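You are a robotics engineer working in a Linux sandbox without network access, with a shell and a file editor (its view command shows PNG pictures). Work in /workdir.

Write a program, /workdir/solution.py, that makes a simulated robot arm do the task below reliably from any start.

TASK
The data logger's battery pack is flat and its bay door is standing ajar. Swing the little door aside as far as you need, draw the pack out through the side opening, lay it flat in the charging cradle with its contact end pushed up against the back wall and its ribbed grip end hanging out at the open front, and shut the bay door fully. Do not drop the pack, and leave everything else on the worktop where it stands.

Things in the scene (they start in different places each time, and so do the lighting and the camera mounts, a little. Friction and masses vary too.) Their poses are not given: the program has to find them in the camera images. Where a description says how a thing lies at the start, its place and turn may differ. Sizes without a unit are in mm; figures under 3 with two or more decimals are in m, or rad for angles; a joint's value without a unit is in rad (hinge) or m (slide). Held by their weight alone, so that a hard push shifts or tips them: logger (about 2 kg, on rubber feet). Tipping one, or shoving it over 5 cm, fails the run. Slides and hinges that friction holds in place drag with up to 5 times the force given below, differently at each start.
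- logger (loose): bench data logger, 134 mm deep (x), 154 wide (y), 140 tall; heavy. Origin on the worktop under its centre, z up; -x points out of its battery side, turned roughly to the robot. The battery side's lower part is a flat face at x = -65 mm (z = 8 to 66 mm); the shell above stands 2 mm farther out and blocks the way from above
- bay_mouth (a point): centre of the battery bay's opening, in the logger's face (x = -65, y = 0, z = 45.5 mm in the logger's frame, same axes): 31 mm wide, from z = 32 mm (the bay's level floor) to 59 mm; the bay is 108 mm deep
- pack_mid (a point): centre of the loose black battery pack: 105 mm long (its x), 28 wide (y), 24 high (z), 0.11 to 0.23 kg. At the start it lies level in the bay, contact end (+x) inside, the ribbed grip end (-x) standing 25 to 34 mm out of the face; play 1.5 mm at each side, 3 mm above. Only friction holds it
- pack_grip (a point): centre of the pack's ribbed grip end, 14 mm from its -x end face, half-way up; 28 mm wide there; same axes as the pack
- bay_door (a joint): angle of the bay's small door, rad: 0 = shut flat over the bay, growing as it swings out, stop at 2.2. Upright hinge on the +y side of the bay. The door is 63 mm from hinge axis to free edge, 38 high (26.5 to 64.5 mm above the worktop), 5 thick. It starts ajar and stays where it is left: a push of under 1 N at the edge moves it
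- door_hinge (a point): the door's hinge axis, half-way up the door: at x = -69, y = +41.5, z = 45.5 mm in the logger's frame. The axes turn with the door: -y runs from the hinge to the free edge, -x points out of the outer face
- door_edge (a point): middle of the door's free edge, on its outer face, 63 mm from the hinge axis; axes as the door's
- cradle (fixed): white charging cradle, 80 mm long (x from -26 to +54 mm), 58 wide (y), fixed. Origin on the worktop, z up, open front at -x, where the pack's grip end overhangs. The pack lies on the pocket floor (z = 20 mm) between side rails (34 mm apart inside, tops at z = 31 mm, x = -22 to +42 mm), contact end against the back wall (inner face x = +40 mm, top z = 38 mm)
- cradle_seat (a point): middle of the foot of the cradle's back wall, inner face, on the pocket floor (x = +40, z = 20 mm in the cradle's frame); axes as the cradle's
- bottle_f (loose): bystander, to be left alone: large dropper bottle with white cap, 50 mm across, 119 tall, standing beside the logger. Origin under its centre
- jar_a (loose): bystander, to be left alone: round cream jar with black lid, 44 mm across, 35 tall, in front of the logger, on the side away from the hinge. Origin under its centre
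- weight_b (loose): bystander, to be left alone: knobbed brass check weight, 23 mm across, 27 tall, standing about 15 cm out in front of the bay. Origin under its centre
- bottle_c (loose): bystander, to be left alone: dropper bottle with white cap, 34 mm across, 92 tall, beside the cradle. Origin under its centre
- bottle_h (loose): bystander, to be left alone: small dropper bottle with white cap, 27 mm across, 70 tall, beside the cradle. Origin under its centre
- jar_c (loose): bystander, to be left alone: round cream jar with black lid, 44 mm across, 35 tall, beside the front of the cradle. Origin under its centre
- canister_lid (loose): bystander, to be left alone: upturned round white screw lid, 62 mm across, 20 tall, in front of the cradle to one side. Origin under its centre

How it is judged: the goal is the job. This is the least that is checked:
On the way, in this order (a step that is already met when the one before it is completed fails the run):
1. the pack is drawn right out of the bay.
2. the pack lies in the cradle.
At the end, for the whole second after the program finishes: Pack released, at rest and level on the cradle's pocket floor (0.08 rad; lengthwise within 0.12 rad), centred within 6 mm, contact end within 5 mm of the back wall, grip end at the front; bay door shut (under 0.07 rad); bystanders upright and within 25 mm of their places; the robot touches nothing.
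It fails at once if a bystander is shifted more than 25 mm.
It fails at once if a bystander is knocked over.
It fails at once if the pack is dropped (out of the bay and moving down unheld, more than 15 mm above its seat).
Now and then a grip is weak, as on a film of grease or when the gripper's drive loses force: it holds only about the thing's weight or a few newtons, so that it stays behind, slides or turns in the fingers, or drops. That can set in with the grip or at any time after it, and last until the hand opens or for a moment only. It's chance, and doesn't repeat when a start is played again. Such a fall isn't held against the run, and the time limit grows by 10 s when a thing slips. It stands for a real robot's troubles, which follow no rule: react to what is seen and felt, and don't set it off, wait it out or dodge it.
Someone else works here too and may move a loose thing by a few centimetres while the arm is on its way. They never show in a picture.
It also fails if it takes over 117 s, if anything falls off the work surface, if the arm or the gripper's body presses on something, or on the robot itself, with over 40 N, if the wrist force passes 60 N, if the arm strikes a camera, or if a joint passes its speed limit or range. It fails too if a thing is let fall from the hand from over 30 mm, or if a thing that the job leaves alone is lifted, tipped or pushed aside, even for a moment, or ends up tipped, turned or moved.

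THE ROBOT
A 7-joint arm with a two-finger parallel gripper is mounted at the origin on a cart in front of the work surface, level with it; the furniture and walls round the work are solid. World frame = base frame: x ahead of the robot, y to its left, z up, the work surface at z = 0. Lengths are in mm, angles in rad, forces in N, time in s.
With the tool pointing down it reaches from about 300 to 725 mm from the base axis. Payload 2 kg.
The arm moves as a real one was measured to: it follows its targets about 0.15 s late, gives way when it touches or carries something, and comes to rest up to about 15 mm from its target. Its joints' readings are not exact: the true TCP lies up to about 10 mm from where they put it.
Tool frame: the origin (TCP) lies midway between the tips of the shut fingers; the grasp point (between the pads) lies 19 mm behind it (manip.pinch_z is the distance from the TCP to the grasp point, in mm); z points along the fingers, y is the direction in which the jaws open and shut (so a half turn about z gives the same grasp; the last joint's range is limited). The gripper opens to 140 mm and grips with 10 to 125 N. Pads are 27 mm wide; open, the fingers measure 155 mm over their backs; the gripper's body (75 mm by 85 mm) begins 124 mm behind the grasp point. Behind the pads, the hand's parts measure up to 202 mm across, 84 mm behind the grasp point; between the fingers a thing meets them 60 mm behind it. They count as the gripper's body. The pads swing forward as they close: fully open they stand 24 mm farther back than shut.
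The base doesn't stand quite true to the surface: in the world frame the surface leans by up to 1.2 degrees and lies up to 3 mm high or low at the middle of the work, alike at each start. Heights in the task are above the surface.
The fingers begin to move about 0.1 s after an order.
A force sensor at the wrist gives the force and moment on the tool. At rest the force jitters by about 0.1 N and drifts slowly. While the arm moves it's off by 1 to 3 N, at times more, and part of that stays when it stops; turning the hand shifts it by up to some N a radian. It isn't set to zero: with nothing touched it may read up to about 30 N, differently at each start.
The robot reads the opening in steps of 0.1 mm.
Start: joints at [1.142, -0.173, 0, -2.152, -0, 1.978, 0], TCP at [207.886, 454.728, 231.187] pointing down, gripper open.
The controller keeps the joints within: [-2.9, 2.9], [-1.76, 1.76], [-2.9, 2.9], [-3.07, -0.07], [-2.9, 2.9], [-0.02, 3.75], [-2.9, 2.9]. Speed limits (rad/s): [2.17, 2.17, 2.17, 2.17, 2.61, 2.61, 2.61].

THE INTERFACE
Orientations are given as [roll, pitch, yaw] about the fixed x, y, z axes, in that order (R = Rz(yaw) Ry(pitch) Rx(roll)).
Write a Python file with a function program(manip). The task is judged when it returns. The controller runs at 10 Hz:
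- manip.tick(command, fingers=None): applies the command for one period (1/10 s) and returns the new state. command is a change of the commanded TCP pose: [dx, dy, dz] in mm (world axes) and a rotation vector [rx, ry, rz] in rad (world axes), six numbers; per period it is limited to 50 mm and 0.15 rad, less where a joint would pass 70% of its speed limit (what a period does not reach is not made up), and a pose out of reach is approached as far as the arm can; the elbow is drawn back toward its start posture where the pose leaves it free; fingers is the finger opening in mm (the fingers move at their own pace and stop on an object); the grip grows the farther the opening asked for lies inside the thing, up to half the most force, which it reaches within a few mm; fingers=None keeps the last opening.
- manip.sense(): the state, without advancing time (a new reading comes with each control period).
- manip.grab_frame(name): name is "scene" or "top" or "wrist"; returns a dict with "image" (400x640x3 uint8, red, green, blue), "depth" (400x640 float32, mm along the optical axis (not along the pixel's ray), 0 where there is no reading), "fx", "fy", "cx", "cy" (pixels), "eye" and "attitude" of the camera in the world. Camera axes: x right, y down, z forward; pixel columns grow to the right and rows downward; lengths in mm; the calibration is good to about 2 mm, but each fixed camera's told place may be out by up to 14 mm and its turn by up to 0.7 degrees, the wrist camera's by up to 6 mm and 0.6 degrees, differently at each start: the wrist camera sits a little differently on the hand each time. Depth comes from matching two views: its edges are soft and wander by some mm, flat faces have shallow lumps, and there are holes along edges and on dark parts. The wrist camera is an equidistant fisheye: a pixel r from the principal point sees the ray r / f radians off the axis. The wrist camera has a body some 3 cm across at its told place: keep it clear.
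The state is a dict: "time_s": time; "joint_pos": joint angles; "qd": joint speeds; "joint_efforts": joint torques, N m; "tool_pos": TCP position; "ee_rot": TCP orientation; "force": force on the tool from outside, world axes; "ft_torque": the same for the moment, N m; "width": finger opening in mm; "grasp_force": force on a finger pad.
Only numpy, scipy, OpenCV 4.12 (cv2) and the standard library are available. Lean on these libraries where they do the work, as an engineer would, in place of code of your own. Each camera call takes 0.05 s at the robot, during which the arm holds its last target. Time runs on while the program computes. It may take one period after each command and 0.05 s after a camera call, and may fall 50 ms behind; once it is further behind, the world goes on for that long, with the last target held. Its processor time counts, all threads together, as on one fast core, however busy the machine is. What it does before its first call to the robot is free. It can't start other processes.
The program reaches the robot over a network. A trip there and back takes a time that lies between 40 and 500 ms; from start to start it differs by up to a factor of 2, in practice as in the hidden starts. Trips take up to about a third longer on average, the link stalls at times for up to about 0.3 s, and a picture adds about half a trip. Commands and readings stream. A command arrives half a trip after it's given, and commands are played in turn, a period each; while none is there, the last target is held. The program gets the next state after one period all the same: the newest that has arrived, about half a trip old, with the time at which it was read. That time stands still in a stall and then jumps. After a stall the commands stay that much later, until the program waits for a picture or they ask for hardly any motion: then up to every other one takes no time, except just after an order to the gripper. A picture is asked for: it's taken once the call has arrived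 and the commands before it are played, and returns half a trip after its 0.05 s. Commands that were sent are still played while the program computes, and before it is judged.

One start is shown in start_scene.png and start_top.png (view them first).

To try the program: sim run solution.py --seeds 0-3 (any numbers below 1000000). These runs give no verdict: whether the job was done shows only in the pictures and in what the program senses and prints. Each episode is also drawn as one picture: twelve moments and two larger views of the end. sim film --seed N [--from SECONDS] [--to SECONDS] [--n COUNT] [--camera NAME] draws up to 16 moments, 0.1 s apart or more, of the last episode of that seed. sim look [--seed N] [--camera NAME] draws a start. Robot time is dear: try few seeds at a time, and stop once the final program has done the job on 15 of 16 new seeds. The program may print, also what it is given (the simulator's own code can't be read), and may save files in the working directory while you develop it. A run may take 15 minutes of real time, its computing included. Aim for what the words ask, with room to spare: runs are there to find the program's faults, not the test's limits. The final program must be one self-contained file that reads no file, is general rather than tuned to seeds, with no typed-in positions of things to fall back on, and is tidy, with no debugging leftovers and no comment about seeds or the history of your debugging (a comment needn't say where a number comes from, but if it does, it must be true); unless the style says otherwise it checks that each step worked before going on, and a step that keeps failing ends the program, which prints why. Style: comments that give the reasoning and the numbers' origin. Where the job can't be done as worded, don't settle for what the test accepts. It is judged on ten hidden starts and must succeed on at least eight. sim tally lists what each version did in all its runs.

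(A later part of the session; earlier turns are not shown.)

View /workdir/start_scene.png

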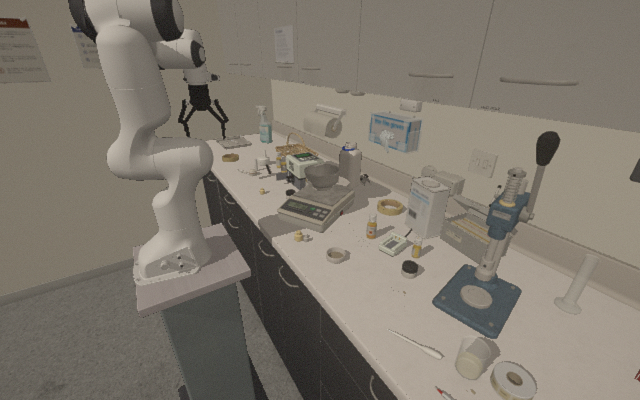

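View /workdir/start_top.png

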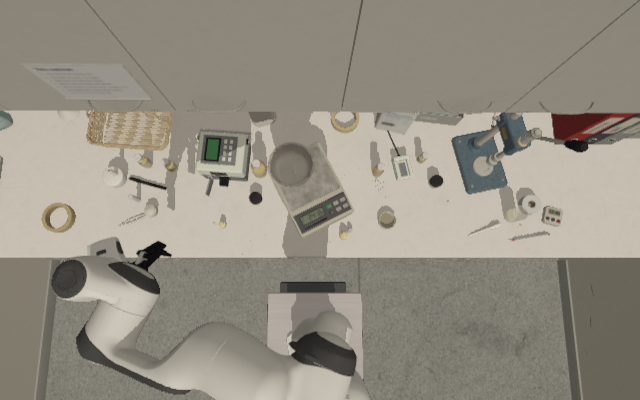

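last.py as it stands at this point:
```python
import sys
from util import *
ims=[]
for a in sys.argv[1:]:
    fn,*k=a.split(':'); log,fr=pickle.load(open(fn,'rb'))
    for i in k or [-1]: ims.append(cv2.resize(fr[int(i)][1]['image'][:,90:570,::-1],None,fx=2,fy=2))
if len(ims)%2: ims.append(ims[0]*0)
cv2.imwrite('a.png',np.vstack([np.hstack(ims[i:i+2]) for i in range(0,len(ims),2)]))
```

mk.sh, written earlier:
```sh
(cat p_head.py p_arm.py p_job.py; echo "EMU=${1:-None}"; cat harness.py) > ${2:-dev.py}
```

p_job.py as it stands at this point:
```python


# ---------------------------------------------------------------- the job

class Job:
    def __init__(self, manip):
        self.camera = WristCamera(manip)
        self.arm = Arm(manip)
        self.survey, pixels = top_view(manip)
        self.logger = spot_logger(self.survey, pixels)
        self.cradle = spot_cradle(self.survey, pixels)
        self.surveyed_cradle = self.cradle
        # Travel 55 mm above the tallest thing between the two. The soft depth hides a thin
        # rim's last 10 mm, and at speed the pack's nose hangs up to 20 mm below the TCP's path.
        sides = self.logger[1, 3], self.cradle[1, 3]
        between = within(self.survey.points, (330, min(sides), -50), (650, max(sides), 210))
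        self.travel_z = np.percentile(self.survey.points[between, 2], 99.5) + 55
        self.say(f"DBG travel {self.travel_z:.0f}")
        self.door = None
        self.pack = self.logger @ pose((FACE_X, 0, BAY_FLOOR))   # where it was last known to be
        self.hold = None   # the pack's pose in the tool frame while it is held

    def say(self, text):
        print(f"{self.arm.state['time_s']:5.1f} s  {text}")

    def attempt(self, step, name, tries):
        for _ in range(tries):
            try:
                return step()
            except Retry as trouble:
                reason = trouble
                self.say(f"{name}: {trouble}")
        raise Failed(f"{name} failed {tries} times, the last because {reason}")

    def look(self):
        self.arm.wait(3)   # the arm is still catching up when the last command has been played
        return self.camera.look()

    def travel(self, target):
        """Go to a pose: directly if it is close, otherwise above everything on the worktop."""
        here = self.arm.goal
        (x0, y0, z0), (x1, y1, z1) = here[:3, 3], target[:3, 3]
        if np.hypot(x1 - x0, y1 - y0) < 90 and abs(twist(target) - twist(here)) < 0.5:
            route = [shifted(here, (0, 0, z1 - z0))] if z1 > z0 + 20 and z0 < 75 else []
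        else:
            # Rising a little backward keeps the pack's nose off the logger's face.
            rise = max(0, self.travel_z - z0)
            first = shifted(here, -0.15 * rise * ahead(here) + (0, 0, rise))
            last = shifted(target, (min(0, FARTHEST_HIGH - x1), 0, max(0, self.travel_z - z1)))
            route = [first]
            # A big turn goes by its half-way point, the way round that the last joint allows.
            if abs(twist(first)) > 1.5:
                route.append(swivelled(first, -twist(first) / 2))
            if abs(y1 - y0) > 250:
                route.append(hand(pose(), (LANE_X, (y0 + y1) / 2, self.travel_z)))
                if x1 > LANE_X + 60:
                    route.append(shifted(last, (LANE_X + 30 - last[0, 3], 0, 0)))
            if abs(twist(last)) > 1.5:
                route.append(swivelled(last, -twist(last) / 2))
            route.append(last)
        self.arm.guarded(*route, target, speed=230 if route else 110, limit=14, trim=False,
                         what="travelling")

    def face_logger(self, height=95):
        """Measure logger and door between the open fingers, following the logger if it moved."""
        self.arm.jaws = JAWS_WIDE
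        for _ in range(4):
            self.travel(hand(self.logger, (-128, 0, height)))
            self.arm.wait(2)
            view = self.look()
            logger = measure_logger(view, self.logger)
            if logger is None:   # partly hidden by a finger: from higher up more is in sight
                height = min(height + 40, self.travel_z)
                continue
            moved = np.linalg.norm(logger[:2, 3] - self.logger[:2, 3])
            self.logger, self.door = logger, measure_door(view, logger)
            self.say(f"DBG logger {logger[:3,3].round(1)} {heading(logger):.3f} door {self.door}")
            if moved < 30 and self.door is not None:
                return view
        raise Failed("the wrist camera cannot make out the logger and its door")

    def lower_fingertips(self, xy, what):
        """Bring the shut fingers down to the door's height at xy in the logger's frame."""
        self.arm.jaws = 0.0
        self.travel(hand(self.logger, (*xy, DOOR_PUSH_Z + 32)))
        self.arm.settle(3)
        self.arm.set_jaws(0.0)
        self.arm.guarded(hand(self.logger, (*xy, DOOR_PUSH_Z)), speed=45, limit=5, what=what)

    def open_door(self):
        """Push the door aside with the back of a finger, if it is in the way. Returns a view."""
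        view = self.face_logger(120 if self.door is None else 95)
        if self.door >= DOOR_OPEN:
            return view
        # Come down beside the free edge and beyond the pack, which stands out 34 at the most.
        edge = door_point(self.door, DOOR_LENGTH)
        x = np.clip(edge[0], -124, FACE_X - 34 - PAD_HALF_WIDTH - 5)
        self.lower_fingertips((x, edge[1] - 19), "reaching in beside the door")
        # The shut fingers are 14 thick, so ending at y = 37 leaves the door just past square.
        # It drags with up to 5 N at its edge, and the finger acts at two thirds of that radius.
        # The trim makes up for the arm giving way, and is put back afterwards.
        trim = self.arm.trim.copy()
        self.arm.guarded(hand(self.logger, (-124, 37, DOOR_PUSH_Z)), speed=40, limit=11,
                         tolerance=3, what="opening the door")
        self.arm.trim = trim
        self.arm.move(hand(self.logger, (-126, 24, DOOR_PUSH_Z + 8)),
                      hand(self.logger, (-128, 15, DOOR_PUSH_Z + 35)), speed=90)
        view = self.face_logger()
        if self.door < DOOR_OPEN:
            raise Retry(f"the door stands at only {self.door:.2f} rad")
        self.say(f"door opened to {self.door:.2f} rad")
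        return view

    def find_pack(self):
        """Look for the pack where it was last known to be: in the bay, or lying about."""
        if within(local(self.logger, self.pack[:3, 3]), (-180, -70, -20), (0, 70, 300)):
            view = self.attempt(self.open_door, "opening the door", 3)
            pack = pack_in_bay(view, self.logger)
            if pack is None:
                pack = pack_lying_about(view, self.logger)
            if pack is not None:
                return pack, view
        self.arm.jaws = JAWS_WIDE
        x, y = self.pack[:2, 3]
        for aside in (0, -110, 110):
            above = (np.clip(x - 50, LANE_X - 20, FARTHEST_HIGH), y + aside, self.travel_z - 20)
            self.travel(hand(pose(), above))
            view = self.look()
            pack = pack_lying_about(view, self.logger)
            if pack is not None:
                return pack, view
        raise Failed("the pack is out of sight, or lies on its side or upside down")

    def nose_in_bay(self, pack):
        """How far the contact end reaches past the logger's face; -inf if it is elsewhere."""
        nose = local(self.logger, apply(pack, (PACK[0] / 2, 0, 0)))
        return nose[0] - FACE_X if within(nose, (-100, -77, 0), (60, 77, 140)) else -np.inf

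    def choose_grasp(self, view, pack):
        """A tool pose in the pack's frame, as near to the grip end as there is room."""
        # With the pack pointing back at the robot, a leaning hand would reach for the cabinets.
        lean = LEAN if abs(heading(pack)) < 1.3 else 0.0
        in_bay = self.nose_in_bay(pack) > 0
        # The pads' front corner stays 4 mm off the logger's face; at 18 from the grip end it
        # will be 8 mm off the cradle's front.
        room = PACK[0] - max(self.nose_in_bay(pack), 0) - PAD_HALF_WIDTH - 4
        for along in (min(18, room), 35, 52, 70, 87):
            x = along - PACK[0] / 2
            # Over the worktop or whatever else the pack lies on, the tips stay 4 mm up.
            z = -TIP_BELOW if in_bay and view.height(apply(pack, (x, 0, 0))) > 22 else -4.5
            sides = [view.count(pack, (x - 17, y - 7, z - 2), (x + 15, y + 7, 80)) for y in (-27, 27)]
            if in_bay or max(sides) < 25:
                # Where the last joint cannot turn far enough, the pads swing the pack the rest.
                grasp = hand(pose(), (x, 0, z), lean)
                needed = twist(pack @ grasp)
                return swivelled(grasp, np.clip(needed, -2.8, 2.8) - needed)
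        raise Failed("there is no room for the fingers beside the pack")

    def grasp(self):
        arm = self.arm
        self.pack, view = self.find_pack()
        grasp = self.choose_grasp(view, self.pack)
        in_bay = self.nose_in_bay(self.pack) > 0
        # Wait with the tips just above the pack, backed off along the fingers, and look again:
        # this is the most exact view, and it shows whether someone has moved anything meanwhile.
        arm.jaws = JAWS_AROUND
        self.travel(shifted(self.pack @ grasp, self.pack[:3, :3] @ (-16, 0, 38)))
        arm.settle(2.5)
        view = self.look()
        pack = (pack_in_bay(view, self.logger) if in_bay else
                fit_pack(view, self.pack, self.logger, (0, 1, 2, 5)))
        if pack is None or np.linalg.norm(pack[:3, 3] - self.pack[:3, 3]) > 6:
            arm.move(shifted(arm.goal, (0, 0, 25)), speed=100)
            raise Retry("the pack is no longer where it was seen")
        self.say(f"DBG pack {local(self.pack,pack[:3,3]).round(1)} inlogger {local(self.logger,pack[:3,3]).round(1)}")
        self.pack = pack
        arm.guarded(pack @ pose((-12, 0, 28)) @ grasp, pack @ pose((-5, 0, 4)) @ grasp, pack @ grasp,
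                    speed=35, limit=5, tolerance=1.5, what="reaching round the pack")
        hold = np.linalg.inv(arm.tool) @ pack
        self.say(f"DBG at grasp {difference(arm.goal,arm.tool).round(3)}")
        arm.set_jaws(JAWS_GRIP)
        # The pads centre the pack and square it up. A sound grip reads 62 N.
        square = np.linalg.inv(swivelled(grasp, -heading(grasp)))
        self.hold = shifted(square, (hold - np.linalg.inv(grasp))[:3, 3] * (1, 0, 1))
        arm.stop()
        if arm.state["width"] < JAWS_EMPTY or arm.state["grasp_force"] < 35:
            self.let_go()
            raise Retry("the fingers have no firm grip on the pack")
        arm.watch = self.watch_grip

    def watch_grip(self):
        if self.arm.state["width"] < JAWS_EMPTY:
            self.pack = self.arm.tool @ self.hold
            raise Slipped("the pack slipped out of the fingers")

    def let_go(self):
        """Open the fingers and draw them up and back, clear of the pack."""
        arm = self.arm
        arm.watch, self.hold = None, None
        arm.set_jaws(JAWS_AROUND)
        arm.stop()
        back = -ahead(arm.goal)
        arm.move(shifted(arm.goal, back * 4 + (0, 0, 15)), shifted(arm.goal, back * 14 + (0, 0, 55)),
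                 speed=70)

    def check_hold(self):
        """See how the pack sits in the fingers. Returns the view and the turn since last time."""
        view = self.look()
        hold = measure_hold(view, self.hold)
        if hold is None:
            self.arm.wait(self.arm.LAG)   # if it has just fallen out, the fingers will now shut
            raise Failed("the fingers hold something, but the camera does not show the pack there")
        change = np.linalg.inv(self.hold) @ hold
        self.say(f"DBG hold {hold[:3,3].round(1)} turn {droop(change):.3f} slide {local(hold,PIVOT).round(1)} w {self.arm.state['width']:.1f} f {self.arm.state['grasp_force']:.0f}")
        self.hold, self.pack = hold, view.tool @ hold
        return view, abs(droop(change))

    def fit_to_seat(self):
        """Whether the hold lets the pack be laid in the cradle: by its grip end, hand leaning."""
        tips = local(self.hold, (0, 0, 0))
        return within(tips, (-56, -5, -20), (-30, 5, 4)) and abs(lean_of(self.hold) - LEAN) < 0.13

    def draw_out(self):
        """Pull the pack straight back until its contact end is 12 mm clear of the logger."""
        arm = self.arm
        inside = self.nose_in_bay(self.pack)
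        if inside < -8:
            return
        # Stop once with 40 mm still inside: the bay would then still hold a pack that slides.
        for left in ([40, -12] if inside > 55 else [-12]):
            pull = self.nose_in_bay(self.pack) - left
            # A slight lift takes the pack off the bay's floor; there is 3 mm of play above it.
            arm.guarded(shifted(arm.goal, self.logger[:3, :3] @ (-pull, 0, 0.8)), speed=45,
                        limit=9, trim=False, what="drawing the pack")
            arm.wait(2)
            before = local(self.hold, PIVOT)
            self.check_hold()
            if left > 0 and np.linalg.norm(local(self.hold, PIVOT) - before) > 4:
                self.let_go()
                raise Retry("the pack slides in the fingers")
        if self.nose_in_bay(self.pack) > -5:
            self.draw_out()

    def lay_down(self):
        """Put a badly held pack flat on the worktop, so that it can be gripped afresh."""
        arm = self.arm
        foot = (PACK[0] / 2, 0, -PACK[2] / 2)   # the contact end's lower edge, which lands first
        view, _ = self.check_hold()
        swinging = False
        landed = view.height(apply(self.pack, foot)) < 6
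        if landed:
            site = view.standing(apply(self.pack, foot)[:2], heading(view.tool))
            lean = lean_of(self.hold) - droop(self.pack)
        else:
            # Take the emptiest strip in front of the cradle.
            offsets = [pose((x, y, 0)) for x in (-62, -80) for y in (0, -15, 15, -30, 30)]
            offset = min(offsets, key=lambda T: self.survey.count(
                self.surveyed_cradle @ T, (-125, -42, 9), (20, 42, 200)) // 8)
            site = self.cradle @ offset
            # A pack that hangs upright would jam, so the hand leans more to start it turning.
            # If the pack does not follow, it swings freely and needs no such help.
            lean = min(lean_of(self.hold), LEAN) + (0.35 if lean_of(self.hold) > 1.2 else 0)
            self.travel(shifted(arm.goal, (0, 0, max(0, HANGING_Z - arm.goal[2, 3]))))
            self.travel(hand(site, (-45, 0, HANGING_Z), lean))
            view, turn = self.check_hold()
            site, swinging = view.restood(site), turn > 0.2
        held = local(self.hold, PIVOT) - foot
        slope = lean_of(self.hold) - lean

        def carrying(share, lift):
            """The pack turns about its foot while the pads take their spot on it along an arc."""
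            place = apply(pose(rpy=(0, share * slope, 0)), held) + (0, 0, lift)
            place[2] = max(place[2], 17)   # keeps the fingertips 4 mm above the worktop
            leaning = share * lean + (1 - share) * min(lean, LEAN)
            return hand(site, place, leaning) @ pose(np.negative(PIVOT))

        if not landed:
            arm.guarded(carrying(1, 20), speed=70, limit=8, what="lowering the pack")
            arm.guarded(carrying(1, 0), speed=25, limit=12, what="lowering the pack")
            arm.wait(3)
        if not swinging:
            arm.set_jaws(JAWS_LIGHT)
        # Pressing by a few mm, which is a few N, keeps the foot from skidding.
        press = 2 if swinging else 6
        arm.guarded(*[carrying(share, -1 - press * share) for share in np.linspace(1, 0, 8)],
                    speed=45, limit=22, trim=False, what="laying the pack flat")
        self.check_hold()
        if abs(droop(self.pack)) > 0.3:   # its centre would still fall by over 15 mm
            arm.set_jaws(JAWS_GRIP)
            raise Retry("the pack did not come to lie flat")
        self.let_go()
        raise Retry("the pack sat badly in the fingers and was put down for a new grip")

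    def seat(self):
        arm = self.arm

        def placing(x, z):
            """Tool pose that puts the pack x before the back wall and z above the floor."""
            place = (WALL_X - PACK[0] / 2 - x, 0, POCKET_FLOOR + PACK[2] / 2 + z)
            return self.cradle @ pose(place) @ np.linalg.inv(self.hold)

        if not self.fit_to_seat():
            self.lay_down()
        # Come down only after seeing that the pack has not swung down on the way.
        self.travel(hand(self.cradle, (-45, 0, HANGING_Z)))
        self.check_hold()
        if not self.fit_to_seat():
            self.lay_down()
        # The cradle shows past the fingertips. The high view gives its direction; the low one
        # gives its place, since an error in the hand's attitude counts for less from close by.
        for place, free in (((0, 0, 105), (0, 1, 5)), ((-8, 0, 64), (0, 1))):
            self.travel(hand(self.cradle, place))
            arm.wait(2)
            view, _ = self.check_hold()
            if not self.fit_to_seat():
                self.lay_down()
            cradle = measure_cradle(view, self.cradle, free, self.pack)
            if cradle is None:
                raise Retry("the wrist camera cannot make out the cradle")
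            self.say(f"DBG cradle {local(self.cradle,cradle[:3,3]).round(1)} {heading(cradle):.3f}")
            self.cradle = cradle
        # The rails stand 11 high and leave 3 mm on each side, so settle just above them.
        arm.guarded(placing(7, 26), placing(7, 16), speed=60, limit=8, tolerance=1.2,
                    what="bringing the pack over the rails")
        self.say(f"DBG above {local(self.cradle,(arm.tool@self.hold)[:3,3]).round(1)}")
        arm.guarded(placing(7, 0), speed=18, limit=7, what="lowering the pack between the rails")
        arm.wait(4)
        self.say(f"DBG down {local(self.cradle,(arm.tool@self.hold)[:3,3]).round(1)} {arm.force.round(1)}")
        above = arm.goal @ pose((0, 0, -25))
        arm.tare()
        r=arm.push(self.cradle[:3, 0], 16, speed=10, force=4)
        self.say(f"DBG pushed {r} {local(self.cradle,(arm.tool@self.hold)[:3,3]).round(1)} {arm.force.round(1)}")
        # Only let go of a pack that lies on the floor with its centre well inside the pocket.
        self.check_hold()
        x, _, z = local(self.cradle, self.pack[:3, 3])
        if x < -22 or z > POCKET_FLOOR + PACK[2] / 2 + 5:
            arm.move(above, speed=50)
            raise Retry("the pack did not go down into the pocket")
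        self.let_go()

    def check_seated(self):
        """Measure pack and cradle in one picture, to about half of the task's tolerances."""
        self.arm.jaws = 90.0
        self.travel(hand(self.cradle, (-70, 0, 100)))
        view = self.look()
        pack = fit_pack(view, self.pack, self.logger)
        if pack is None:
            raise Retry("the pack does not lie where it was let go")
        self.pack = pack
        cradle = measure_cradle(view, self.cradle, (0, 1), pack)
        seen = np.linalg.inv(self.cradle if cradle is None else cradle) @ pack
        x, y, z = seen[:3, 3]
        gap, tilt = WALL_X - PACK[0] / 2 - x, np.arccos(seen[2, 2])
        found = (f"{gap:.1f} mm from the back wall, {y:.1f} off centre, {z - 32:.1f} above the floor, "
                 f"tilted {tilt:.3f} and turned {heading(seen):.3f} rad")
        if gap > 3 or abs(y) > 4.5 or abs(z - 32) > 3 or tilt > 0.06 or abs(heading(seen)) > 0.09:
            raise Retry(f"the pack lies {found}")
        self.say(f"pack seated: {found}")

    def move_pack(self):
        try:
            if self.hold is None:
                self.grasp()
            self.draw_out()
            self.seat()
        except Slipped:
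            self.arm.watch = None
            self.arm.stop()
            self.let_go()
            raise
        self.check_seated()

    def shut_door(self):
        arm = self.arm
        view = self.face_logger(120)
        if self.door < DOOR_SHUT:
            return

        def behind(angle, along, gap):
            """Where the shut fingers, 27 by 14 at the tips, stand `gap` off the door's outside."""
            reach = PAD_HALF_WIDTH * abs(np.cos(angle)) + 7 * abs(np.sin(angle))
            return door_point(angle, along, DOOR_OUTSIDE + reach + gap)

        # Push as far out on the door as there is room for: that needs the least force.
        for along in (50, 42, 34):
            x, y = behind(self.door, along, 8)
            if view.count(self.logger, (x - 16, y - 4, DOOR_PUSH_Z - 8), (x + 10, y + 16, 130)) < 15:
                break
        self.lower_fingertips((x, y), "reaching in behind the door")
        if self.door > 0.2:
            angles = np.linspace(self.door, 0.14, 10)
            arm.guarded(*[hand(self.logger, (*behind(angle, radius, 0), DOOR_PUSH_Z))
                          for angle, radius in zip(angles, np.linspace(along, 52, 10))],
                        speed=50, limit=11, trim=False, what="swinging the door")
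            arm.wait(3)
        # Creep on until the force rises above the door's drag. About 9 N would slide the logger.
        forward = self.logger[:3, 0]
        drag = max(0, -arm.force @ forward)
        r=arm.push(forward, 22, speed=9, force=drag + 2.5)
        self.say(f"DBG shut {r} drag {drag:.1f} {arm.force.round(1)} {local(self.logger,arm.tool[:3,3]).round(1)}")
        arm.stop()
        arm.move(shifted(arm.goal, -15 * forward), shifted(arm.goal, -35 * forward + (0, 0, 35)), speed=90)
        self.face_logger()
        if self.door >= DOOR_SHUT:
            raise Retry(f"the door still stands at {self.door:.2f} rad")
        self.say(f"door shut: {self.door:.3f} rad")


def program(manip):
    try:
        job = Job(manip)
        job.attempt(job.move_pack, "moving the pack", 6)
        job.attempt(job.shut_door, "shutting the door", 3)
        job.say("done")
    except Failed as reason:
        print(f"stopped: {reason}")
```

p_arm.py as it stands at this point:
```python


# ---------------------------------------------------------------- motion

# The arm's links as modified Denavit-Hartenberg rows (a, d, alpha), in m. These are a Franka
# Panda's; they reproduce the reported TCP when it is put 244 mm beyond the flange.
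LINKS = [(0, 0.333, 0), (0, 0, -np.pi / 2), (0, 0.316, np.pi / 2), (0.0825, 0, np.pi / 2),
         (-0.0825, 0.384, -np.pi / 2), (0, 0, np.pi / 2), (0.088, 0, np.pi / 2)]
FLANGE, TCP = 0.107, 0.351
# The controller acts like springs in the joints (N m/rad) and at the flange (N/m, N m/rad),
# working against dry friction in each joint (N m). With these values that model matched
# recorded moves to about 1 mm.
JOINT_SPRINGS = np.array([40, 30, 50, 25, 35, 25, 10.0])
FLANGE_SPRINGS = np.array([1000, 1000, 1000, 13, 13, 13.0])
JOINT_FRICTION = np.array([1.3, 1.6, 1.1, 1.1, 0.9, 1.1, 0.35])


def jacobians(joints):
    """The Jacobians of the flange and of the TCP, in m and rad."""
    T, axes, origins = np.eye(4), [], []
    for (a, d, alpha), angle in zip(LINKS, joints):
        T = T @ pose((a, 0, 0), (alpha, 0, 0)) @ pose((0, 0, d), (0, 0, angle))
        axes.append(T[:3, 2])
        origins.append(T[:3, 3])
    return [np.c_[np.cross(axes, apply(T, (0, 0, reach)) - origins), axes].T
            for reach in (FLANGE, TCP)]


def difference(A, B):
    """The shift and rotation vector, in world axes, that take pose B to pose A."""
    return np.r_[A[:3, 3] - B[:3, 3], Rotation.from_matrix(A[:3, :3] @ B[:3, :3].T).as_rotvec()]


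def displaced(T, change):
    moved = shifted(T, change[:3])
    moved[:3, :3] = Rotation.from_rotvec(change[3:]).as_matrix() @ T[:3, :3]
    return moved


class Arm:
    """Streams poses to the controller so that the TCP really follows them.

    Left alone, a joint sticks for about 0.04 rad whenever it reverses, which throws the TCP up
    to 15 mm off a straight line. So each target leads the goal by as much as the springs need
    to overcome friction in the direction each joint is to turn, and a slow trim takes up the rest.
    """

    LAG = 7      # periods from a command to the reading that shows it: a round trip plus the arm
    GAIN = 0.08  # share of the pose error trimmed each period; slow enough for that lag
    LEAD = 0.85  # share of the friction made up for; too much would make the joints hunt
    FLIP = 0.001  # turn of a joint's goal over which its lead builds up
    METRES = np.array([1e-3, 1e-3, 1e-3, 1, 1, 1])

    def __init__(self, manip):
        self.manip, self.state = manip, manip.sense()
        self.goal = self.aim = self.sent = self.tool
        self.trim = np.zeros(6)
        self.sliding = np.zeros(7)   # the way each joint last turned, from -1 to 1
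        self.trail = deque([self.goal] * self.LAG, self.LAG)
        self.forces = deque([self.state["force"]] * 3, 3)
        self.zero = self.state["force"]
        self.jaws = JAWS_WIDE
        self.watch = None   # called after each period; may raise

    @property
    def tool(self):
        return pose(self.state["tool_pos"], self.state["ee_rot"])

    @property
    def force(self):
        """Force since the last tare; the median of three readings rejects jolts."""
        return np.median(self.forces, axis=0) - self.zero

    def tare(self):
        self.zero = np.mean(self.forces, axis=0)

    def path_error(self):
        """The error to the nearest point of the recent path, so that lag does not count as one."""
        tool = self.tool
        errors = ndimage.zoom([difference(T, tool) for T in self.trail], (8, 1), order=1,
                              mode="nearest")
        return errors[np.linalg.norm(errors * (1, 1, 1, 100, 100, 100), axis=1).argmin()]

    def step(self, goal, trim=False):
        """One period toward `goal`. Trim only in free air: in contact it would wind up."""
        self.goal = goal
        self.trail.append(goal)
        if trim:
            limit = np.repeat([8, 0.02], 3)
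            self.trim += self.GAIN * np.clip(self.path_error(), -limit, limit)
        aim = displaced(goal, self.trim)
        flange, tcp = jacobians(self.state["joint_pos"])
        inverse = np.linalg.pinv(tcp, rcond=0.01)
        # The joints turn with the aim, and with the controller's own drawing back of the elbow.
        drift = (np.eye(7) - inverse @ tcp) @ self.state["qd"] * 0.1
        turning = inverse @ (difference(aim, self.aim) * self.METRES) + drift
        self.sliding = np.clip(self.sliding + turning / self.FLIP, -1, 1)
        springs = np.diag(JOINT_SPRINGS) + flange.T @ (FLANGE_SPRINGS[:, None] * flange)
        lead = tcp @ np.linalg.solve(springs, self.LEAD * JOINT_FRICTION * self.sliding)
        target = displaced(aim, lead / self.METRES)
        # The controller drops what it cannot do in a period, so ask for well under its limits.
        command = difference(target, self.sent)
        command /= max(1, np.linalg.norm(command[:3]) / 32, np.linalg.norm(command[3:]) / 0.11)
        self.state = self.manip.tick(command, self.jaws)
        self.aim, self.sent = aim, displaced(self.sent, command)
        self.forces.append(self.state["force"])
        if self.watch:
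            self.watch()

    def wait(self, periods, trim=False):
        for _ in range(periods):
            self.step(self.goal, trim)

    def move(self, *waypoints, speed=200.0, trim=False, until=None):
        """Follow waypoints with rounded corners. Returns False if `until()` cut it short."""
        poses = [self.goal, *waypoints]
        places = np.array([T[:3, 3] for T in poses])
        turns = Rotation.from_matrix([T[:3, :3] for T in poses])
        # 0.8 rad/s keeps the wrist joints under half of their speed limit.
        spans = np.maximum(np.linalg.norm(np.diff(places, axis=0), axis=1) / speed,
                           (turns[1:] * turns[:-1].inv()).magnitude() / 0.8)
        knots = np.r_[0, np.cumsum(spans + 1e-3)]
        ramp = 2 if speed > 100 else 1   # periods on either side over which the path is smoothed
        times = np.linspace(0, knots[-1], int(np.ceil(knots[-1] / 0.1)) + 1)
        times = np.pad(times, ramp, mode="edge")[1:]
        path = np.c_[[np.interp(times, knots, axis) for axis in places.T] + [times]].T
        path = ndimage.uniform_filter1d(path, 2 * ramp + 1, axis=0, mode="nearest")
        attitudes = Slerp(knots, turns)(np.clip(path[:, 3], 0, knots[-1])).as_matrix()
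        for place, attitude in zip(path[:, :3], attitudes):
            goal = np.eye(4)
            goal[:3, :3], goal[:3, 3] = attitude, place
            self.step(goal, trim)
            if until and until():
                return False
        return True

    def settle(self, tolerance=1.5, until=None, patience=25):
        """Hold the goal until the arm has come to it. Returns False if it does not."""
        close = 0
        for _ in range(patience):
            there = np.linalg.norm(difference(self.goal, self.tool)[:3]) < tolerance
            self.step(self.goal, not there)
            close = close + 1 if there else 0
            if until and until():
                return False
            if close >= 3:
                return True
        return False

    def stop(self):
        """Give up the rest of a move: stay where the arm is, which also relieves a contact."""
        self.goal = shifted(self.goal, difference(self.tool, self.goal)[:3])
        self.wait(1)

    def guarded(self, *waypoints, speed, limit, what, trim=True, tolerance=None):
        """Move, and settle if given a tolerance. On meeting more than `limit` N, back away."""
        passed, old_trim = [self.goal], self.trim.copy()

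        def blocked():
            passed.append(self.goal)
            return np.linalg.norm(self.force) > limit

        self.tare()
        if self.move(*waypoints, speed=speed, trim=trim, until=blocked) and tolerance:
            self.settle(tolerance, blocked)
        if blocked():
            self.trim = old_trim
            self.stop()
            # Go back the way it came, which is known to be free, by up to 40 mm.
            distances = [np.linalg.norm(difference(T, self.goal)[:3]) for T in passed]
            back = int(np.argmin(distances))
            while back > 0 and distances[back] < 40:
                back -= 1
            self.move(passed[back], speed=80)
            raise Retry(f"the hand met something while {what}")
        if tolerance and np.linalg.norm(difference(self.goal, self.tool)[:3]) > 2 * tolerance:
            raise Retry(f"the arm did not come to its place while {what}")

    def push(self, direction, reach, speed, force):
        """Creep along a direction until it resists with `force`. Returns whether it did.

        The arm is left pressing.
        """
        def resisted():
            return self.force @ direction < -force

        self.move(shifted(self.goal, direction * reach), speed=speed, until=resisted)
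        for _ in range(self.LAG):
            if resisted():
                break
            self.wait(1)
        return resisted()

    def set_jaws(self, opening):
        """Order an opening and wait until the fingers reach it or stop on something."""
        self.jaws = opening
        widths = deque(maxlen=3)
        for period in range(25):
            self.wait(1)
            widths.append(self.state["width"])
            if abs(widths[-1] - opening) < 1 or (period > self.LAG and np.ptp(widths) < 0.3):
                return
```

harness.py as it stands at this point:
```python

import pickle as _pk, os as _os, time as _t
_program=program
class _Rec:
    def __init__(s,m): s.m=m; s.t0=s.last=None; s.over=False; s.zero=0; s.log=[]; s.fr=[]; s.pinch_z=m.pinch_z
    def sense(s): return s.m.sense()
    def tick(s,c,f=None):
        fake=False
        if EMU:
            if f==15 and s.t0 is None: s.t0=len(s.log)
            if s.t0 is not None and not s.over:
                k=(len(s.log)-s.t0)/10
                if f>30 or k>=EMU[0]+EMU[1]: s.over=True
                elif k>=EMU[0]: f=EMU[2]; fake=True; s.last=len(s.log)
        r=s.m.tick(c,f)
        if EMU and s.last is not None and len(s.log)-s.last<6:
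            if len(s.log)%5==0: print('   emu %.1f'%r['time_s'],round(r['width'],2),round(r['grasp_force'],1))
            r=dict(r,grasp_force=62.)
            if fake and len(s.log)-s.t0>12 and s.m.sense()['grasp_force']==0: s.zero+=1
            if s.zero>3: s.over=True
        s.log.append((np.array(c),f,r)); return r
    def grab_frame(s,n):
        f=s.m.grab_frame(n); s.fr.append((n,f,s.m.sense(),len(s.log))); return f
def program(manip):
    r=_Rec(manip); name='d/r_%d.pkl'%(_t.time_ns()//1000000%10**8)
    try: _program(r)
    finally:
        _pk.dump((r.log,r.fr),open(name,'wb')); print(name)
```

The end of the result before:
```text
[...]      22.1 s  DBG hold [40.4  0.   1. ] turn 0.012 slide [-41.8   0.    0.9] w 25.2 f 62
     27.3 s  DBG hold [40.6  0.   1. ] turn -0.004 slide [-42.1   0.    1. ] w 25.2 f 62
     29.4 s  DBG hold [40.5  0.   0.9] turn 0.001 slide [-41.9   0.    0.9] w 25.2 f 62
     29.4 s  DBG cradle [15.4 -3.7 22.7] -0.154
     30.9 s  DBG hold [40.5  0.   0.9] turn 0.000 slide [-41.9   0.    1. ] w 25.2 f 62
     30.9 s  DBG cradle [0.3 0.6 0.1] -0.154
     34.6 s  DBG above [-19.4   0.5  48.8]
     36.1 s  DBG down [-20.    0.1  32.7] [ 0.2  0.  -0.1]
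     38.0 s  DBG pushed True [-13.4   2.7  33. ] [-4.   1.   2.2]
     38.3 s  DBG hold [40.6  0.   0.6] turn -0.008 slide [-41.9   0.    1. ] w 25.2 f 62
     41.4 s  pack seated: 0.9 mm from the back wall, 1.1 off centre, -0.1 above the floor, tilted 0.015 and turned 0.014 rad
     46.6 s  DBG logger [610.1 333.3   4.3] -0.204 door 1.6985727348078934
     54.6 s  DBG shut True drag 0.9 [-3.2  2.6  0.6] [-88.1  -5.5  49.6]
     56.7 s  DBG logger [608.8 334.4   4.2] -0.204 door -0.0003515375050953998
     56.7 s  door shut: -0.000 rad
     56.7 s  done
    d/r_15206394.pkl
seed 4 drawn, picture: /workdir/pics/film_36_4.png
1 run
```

```bash
cd /workdir; sim film --seed 7 --from 24 --to 27.5 --n 12 --camera top
```

View /workdir/pics/film_35_7.png

```text
picture: /workdir/pics/part_2_7.png
```

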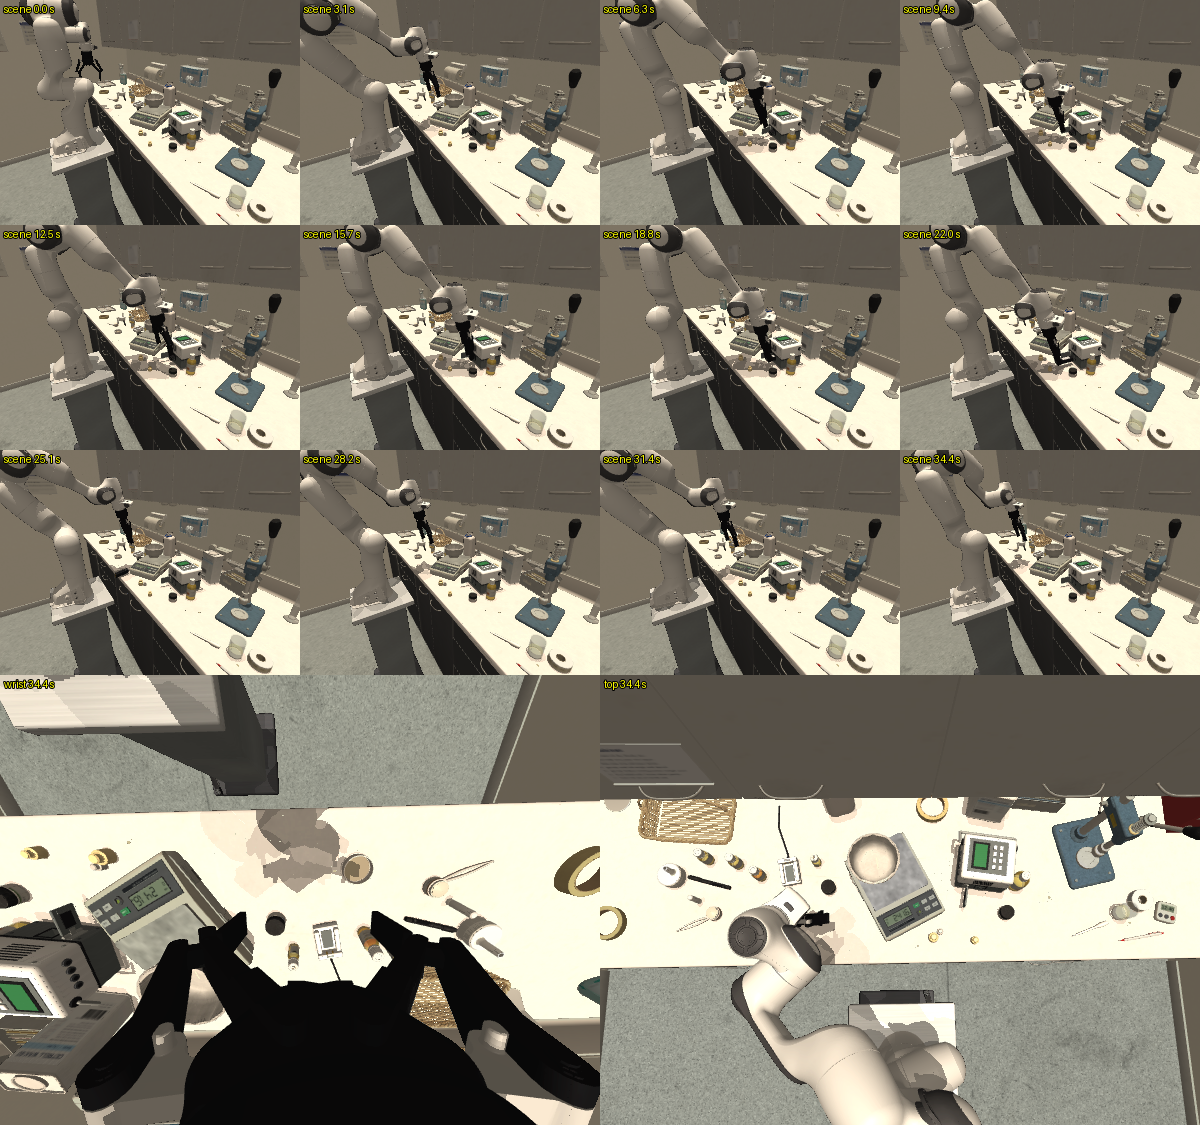

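```bash
cd /workdir; python3 - <<'E'
s=open('p_job.py').read()
s=s.replace("np.percentile(self.survey.points[between, 2], 99.5) + 55","np.percentile(self.survey.heights[between], 99.5) + 55")
s=s.replace('''            self.arm.wait(self.arm.LAG)   # if it has just fallen out, the fingers will now shut
            raise Failed(''','''            self.arm.set_jaws(JAWS_GRIP)   # if it has fallen out, the fingers will now show it
            raise Retry(''')
a=s.index("        inside = self.nose_in_bay(self.pack)\n        if inside < -8"); b=s.index("    def lay_down")
s=s[:a]+'''        for _ in range(4):
            inside = self.nose_in_bay(self.pack)
            if inside < -7:
                return
            # Stop once with 40 mm still inside, where the bay would hold a pack that slides.
            left = 40 if inside > 55 else -12
            before = local(self.hold, PIVOT)
            # A slight lift takes the pack off the bay's floor; there is 3 mm of play above it.
            arm.guarded(shifted(arm.goal, self.logger[:3, :3] @ (left - inside, 0, 0.8)), speed=45,
                        limit=9, trim=False, what="drawing the pack")
            arm.wait(2)
            self.check_hold()
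            if left > 0 and np.linalg.norm(local(self.hold, PIVOT) - before) > 4:
                self.let_go()
                raise Retry("the pack slides in the fingers")
        raise Retry("the pack does not come out of the bay")

'''+s[b:]
s=s.replace("(-124, 37, DOOR_PUSH_Z)","(-124, 39, DOOR_PUSH_Z)").replace("y = 37","y = 39")
s=s.replace("r=arm.push","arm.push").replace("DBG pushed {r}","DBG pushed").replace("DBG shut {r}","DBG shut")
open('p_job.py','w').write(s)
s=open('p_arm.py').read()
s=s.replace('''. Returns whether it did.

        The arm is left pressing.
        """''',''', and stay pressing."""''').replace("        return resisted()\n","")
open('p_arm.py','w').write(s)
s=open('harness.py').read()
s=s.replace("(_t.time_ns()//1000000%10**8)","(_t.time_ns()//1000%10**9)")
open('harness.py','w').write(s)
E
sh mk.sh "(5.0,0.6,29)" e1.py; sh mk.sh "(2.6,1.2,29)" e2.py; sh mk.sh "(9.0,0.6,29)" e3.py; sh mk.sh "(13.5,99,27.95)" e4.py
(sim run e1.py --seeds 8 >o1 & sim run e2.py --seeds 9 >o2 & sim run e3.py --seeds 2 >o3 & sim run e4.py --seeds 1 >o4 & wait); cat o1 o2 o3 o4 | grep -v emu
```

```text
seed 8: ran (69.83 s, 1.01 s of it while the program computed)
  peaks (forces smoothed over 0.04 s; joint_speed as a share of its limit): {'wrist_N': 5.87, 'joint_speed': 0.34}
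  printed:
      0.3 s  DBG travel 201
      3.2 s  DBG logger [570.2 374.3   3. ] 0.172 door 1.2191558911404394
     11.4 s  DBG logger [569.9 374.9   2.8] 0.170 door 1.639793083790983
     11.4 s  door opened to 1.64 rad
     13.6 s  DBG pack [-0.5 -1.9 -0.2] inlogger [-42.9   0.   43.8]
     16.1 s  DBG at grasp [-0.478 -0.354 -0.369 -0.001  0.001  0.001]
     18.6 s  DBG hold [40.6  0.   0.1] turn -0.021 slide [-41.8   0.    0.6] w 25.2 f 62
     21.1 s  DBG hold [40.2  0.   0.8] turn 0.021 slide [-41.6   0.    0.5] w 25.2 f 62
     24.9 s  moving the pack: the pack slipped out of the fingers
     29.7 s  DBG pack [-2.4  2.  -0.4] inlogger [-152.4    4.9   12.2]
     32.1 s  DBG at grasp [ 0.009 -0.94  -0.039 -0.001 -0.001 -0.001]
     38.2 s  DBG hold [33.8 -0.   4.7] turn -0.001 slide [-36.4   0.    5.9] w 24.7 f 63
     40.2 s  DBG hold [33.8 -0.   4.7] turn -0.002 slide [-36.4   0.    6. ] w 24.7 f 63
     40.2 s  DBG cradle [1.9 6.  0.5] -0.064
     42.1 s  DBG hold [33.9 -0.   4.7] turn 0.001 slide [-36.5   0.    6. ] w 24.7 f 63
     42.1 s  DBG cradle [0.7 0.5 0.3] -0.064
     45.7 s  DBG above [-19.7   0.5  48.6]
     47.2 s  DBG down [-20.2  -0.6  32.5] [0.2 0.1 0.1]
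     49.1 s  DBG pushed [-13.1   1.6  32.7] [-4.  -0.1  1.8]
     49.4 s  DBG hold [33.8 -0.   4.5] turn -0.006 slide [-36.2   0.    6. ] w 24.7 f 64
     52.3 s  pack seated: 1.1 mm from the back wall, 1.5 off centre, 0.0 above the floor, tilted 0.005 and turned -0.018 rad
     57.5 s  DBG logger [570.7 374.2   2.5] 0.171 door 1.6329664262977541
     65.9 s  DBG shut drag 1.1 [-4.1  1.4  1.4] [-87.2  -7.2  49.8]
     68.0 s  DBG logger [570.  375.2   2.9] 0.170 door 0.0034447406284785886
     68.0 s  door shut: 0.003 rad
     68.0 s  done
    d/r_321279857.pkl
seed 8 drawn, picture: /workdir/pics/film_37_8.png
1 run
seed 9: ran (65.03 s, 1.03 s of it while the program computed)
  peaks (forces smoothed over 0.04 s; joint_speed as a share of its limit): {'wrist_N': 7.7, 'joint_speed': 0.34}
  printed:
      0.3 s  DBG travel 201
      5.2 s  DBG logger [ 568.8 -243.4    9.3] -0.150 door 1.6414570599092901
      7.7 s  DBG pack [-1.   1.6 -0. ] inlogger [-40.    0.9  44.2]
     10.5 s  DBG at grasp [-0.07   0.983  0.045  0.001 -0.     0.001]
     13.1 s  DBG hold [45.7  0.   0.9] turn -0.014 slide [-47.    0.   -0.1] w 25.0 f 61
     17.1 s  moving the pack: the pack slipped out of the fingers
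     18.6 s  DBG logger [ 568.3 -244.3    9.3] -0.151 door 1.6481058520325829
     20.7 s  DBG pack [ 1.3  1.4 -0.2] inlogger [-76.   -0.5  43.6]
     23.5 s  DBG at grasp [-0.883  0.493  0.248  0.002 -0.     0.002]
     26.4 s  DBG hold [35.4  0.  -1.1] turn 0.002 slide [-36.5   0.   -0.2] w 25.4 f 61
     31.6 s  DBG hold [35.2  0.  -1. ] turn 0.004 slide [-36.3   0.   -0.2] w 25.4 f 61
     33.8 s  DBG hold [35.4  0.  -1. ] turn -0.002 slide [-36.5   0.   -0.1] w 25.4 f 61
     33.8 s  DBG cradle [-11.7  -2.1   9.9] -0.158
     35.7 s  DBG hold [35.5  0.  -1. ] turn -0.002 slide [-36.6   0.   -0.1] w 25.4 f 61
     35.7 s  DBG cradle [-1.2  1.2 -0.1] -0.158
     40.0 s  DBG above [-19.3  -1.   49.5]
     41.5 s  DBG down [-20.   -0.4  32.4] [-0.   0.1 -0.1]
     43.5 s  DBG pushed [-13.3  -1.4  32.2] [-4.1  0.7  2.1]
     43.8 s  DBG hold [35.4  0.  -1.2] turn -0.004 slide [-36.5   0.   -0.1] w 25.4 f 61
     47.1 s  pack seated: 1.3 mm from the back wall, -2.1 off centre, -0.0 above the floor, tilted 0.011 and turned 0.030 rad
     52.1 s  DBG logger [ 568.3 -244.7    9.2] -0.152 door 1.6567792986934207
     60.9 s  DBG shut drag 1.2 [-4.   0.5  2.1] [-84.9  -6.2  47.6]
     63.0 s  DBG logger [ 568.4 -244.2    9.2] -0.147 door -0.001073170036223911
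     63.0 s  door shut: -0.001 rad
     63.0 s  done
    d/r_321335287.pkl
seed 9 drawn, picture: /workdir/pics/film_40_9.png
1 run
seed 2: ran (29.04 s, 0.65 s of it while the program computed)
  peaks (forces smoothed over 0.04 s; joint_speed as a share of its limit): {'wrist_N': 3.54, 'joint_speed': 0.3}
  printed:
      0.2 s  DBG travel 200
      3.6 s  DBG logger [595.8 346.8   2.8] -0.206 door 1.6040002493059444
      6.2 s  DBG pack [-1.   1.  -0.4] inlogger [-41.2   0.4  44.2]
      8.7 s  DBG at grasp [-1.45e+00  2.89e-01 -2.41e-01 -2.00e-03  1.00e-03  4.00e-03]
     11.3 s  DBG hold [41.5  0.   0.4] turn -0.016 slide [-42.8   0.    0.6] w 25.2 f 62
     13.6 s  DBG hold [41.   0.   0.9] turn 0.017 slide [-42.4   0.    0.4] w 25.2 f 62
     18.9 s  DBG hold [-5.4 -0.  41.2] turn 1.041 slide [-47.7   0.   19.3] w 25.2 f 62
     21.9 s  moving the pack: the pack slipped out of the fingers
    stopped: the pack is out of sight, or lies on its side or upside down
    d/r_321097969.pkl
seed 2 drawn, picture: /workdir/pics/film_39_2.png
1 run
seed 1: ran (55.51 s, 0.91 s of it while the program computed)
  peaks (forces smoothed over 0.04 s; joint_speed as a share of its limit): {'wrist_N': 7.26, 'joint_speed': 0.39}
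  printed:
      0.3 s  DBG travel 202
      5.4 s  DBG logger [ 528.4 -231.9   10. ] 0.262 door 1.6880059826600904
      8.7 s  DBG pack [-0.1  0.3  0.4] inlogger [-45.9  -0.5  44.2]
     11.3 s  DBG at grasp [-6.000e-03  1.452e+00  2.310e-01  1.000e-03 -0.000e+00  1.000e-03]
     13.8 s  DBG hold [39.5  0.  -0.7] turn -0.021 slide [-40.6   0.    0.1] w 25.2 f 62
     16.3 s  DBG hold [39.3  0.  -0.3] turn 0.016 slide [-40.5   0.   -0.1] w 25.2 f 61
     21.9 s  DBG hold [39.1  0.  -0.2] turn 0.000 slide [-40.3   0.    0. ] w 25.2 f 61
     24.1 s  DBG hold [39.   0.  -0.3] turn -0.004 slide [-40.2   0.    0.1] w 25.2 f 61
     24.1 s  DBG cradle [  9.  -18.5  24.6] -0.014
     26.0 s  DBG hold [39.1  0.  -0.2] turn 0.002 slide [-40.3   0.    0.1] w 25.2 f 61
     26.0 s  DBG cradle [-0.9  0.9 -0.3] -0.014
     30.4 s  DBG above [-19.7  -0.4  48.6]
     31.9 s  DBG down [-20.2  -0.   34.9] [-0.3 -0.5  1.7]
     34.5 s  DBG pushed [-7.2 -0.5 32.8] [-1.3  0.7 -0.2]
     34.8 s  DBG hold [32.1  0.  -1.1] turn -0.035 slide [-33.3   0.    2.1] w 28.0 f 62
     38.1 s  pack seated: 0.6 mm from the back wall, -2.0 off centre, -0.0 above the floor, tilted 0.007 and turned -0.008 rad
     43.1 s  DBG logger [ 527.9 -232.9    9.9] 0.261 door 1.6810786132044604
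     51.4 s  DBG shut drag 0.8 [-4.1 -0.3  1.2] [-85.  -4.  47.]
     53.5 s  DBG logger [ 528.  -233.1   10.1] 0.263 door 0.006283351558098021
     53.5 s  door shut: 0.006 rad
     53.5 s  done
    d/r_321095711.pkl
seed 1 drawn, picture: /workdir/pics/film_38_1.png
1 run
```

```bash
cd /workdir; python3 last.py d/r_321097969.pkl:-4:-3:-2:-1
```

View /workdir/a.png

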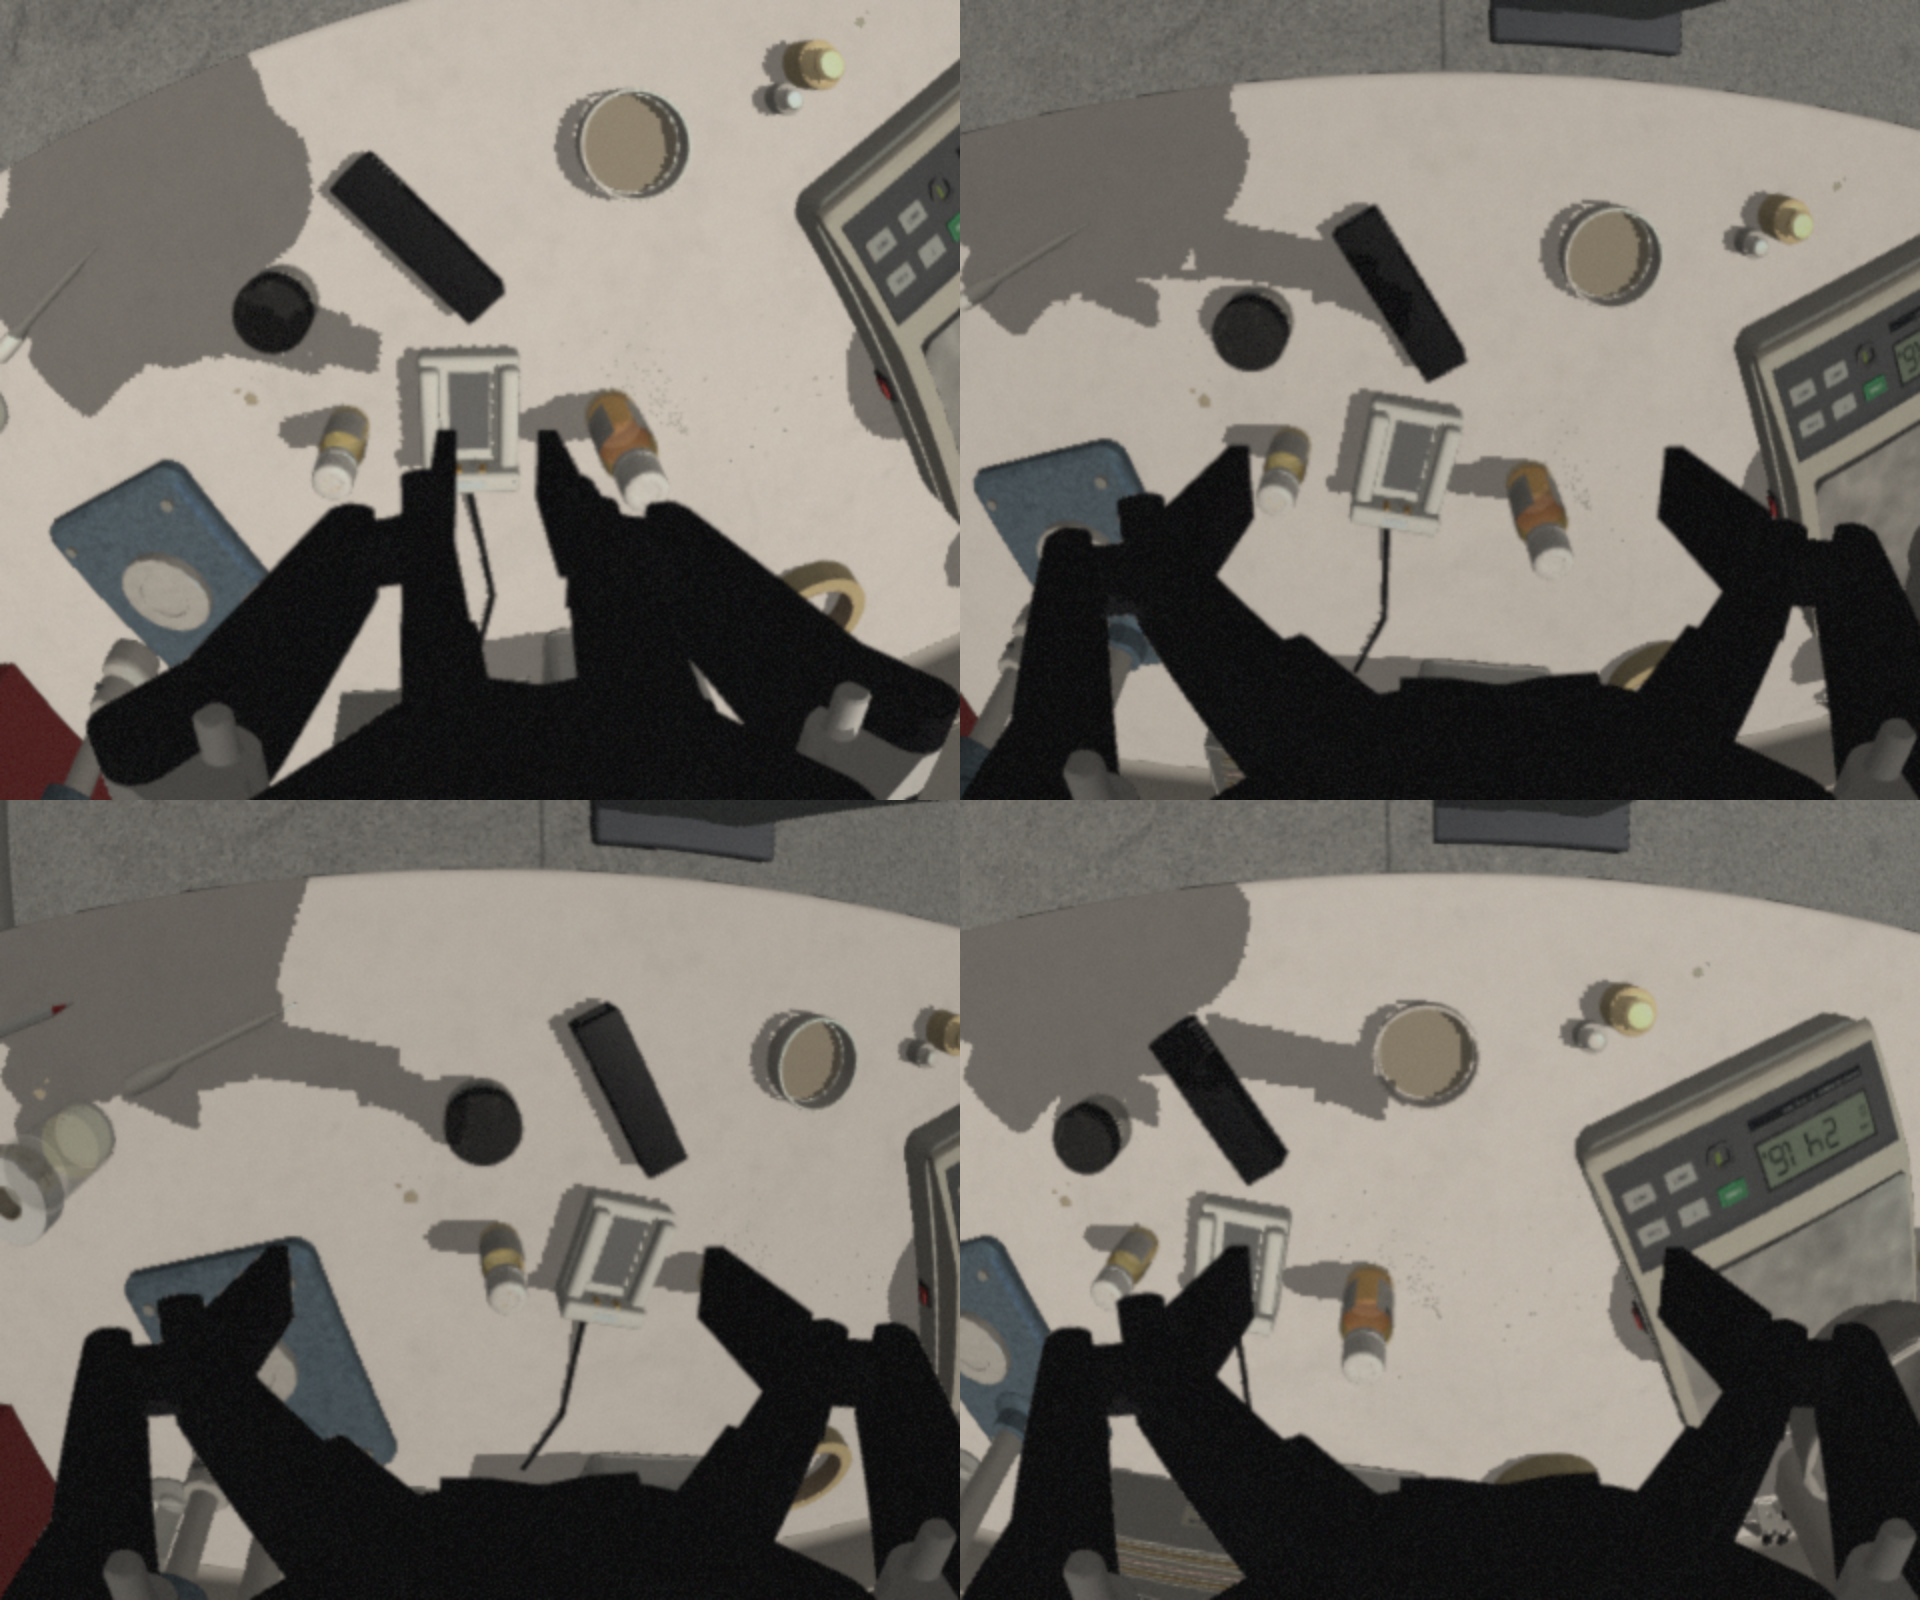

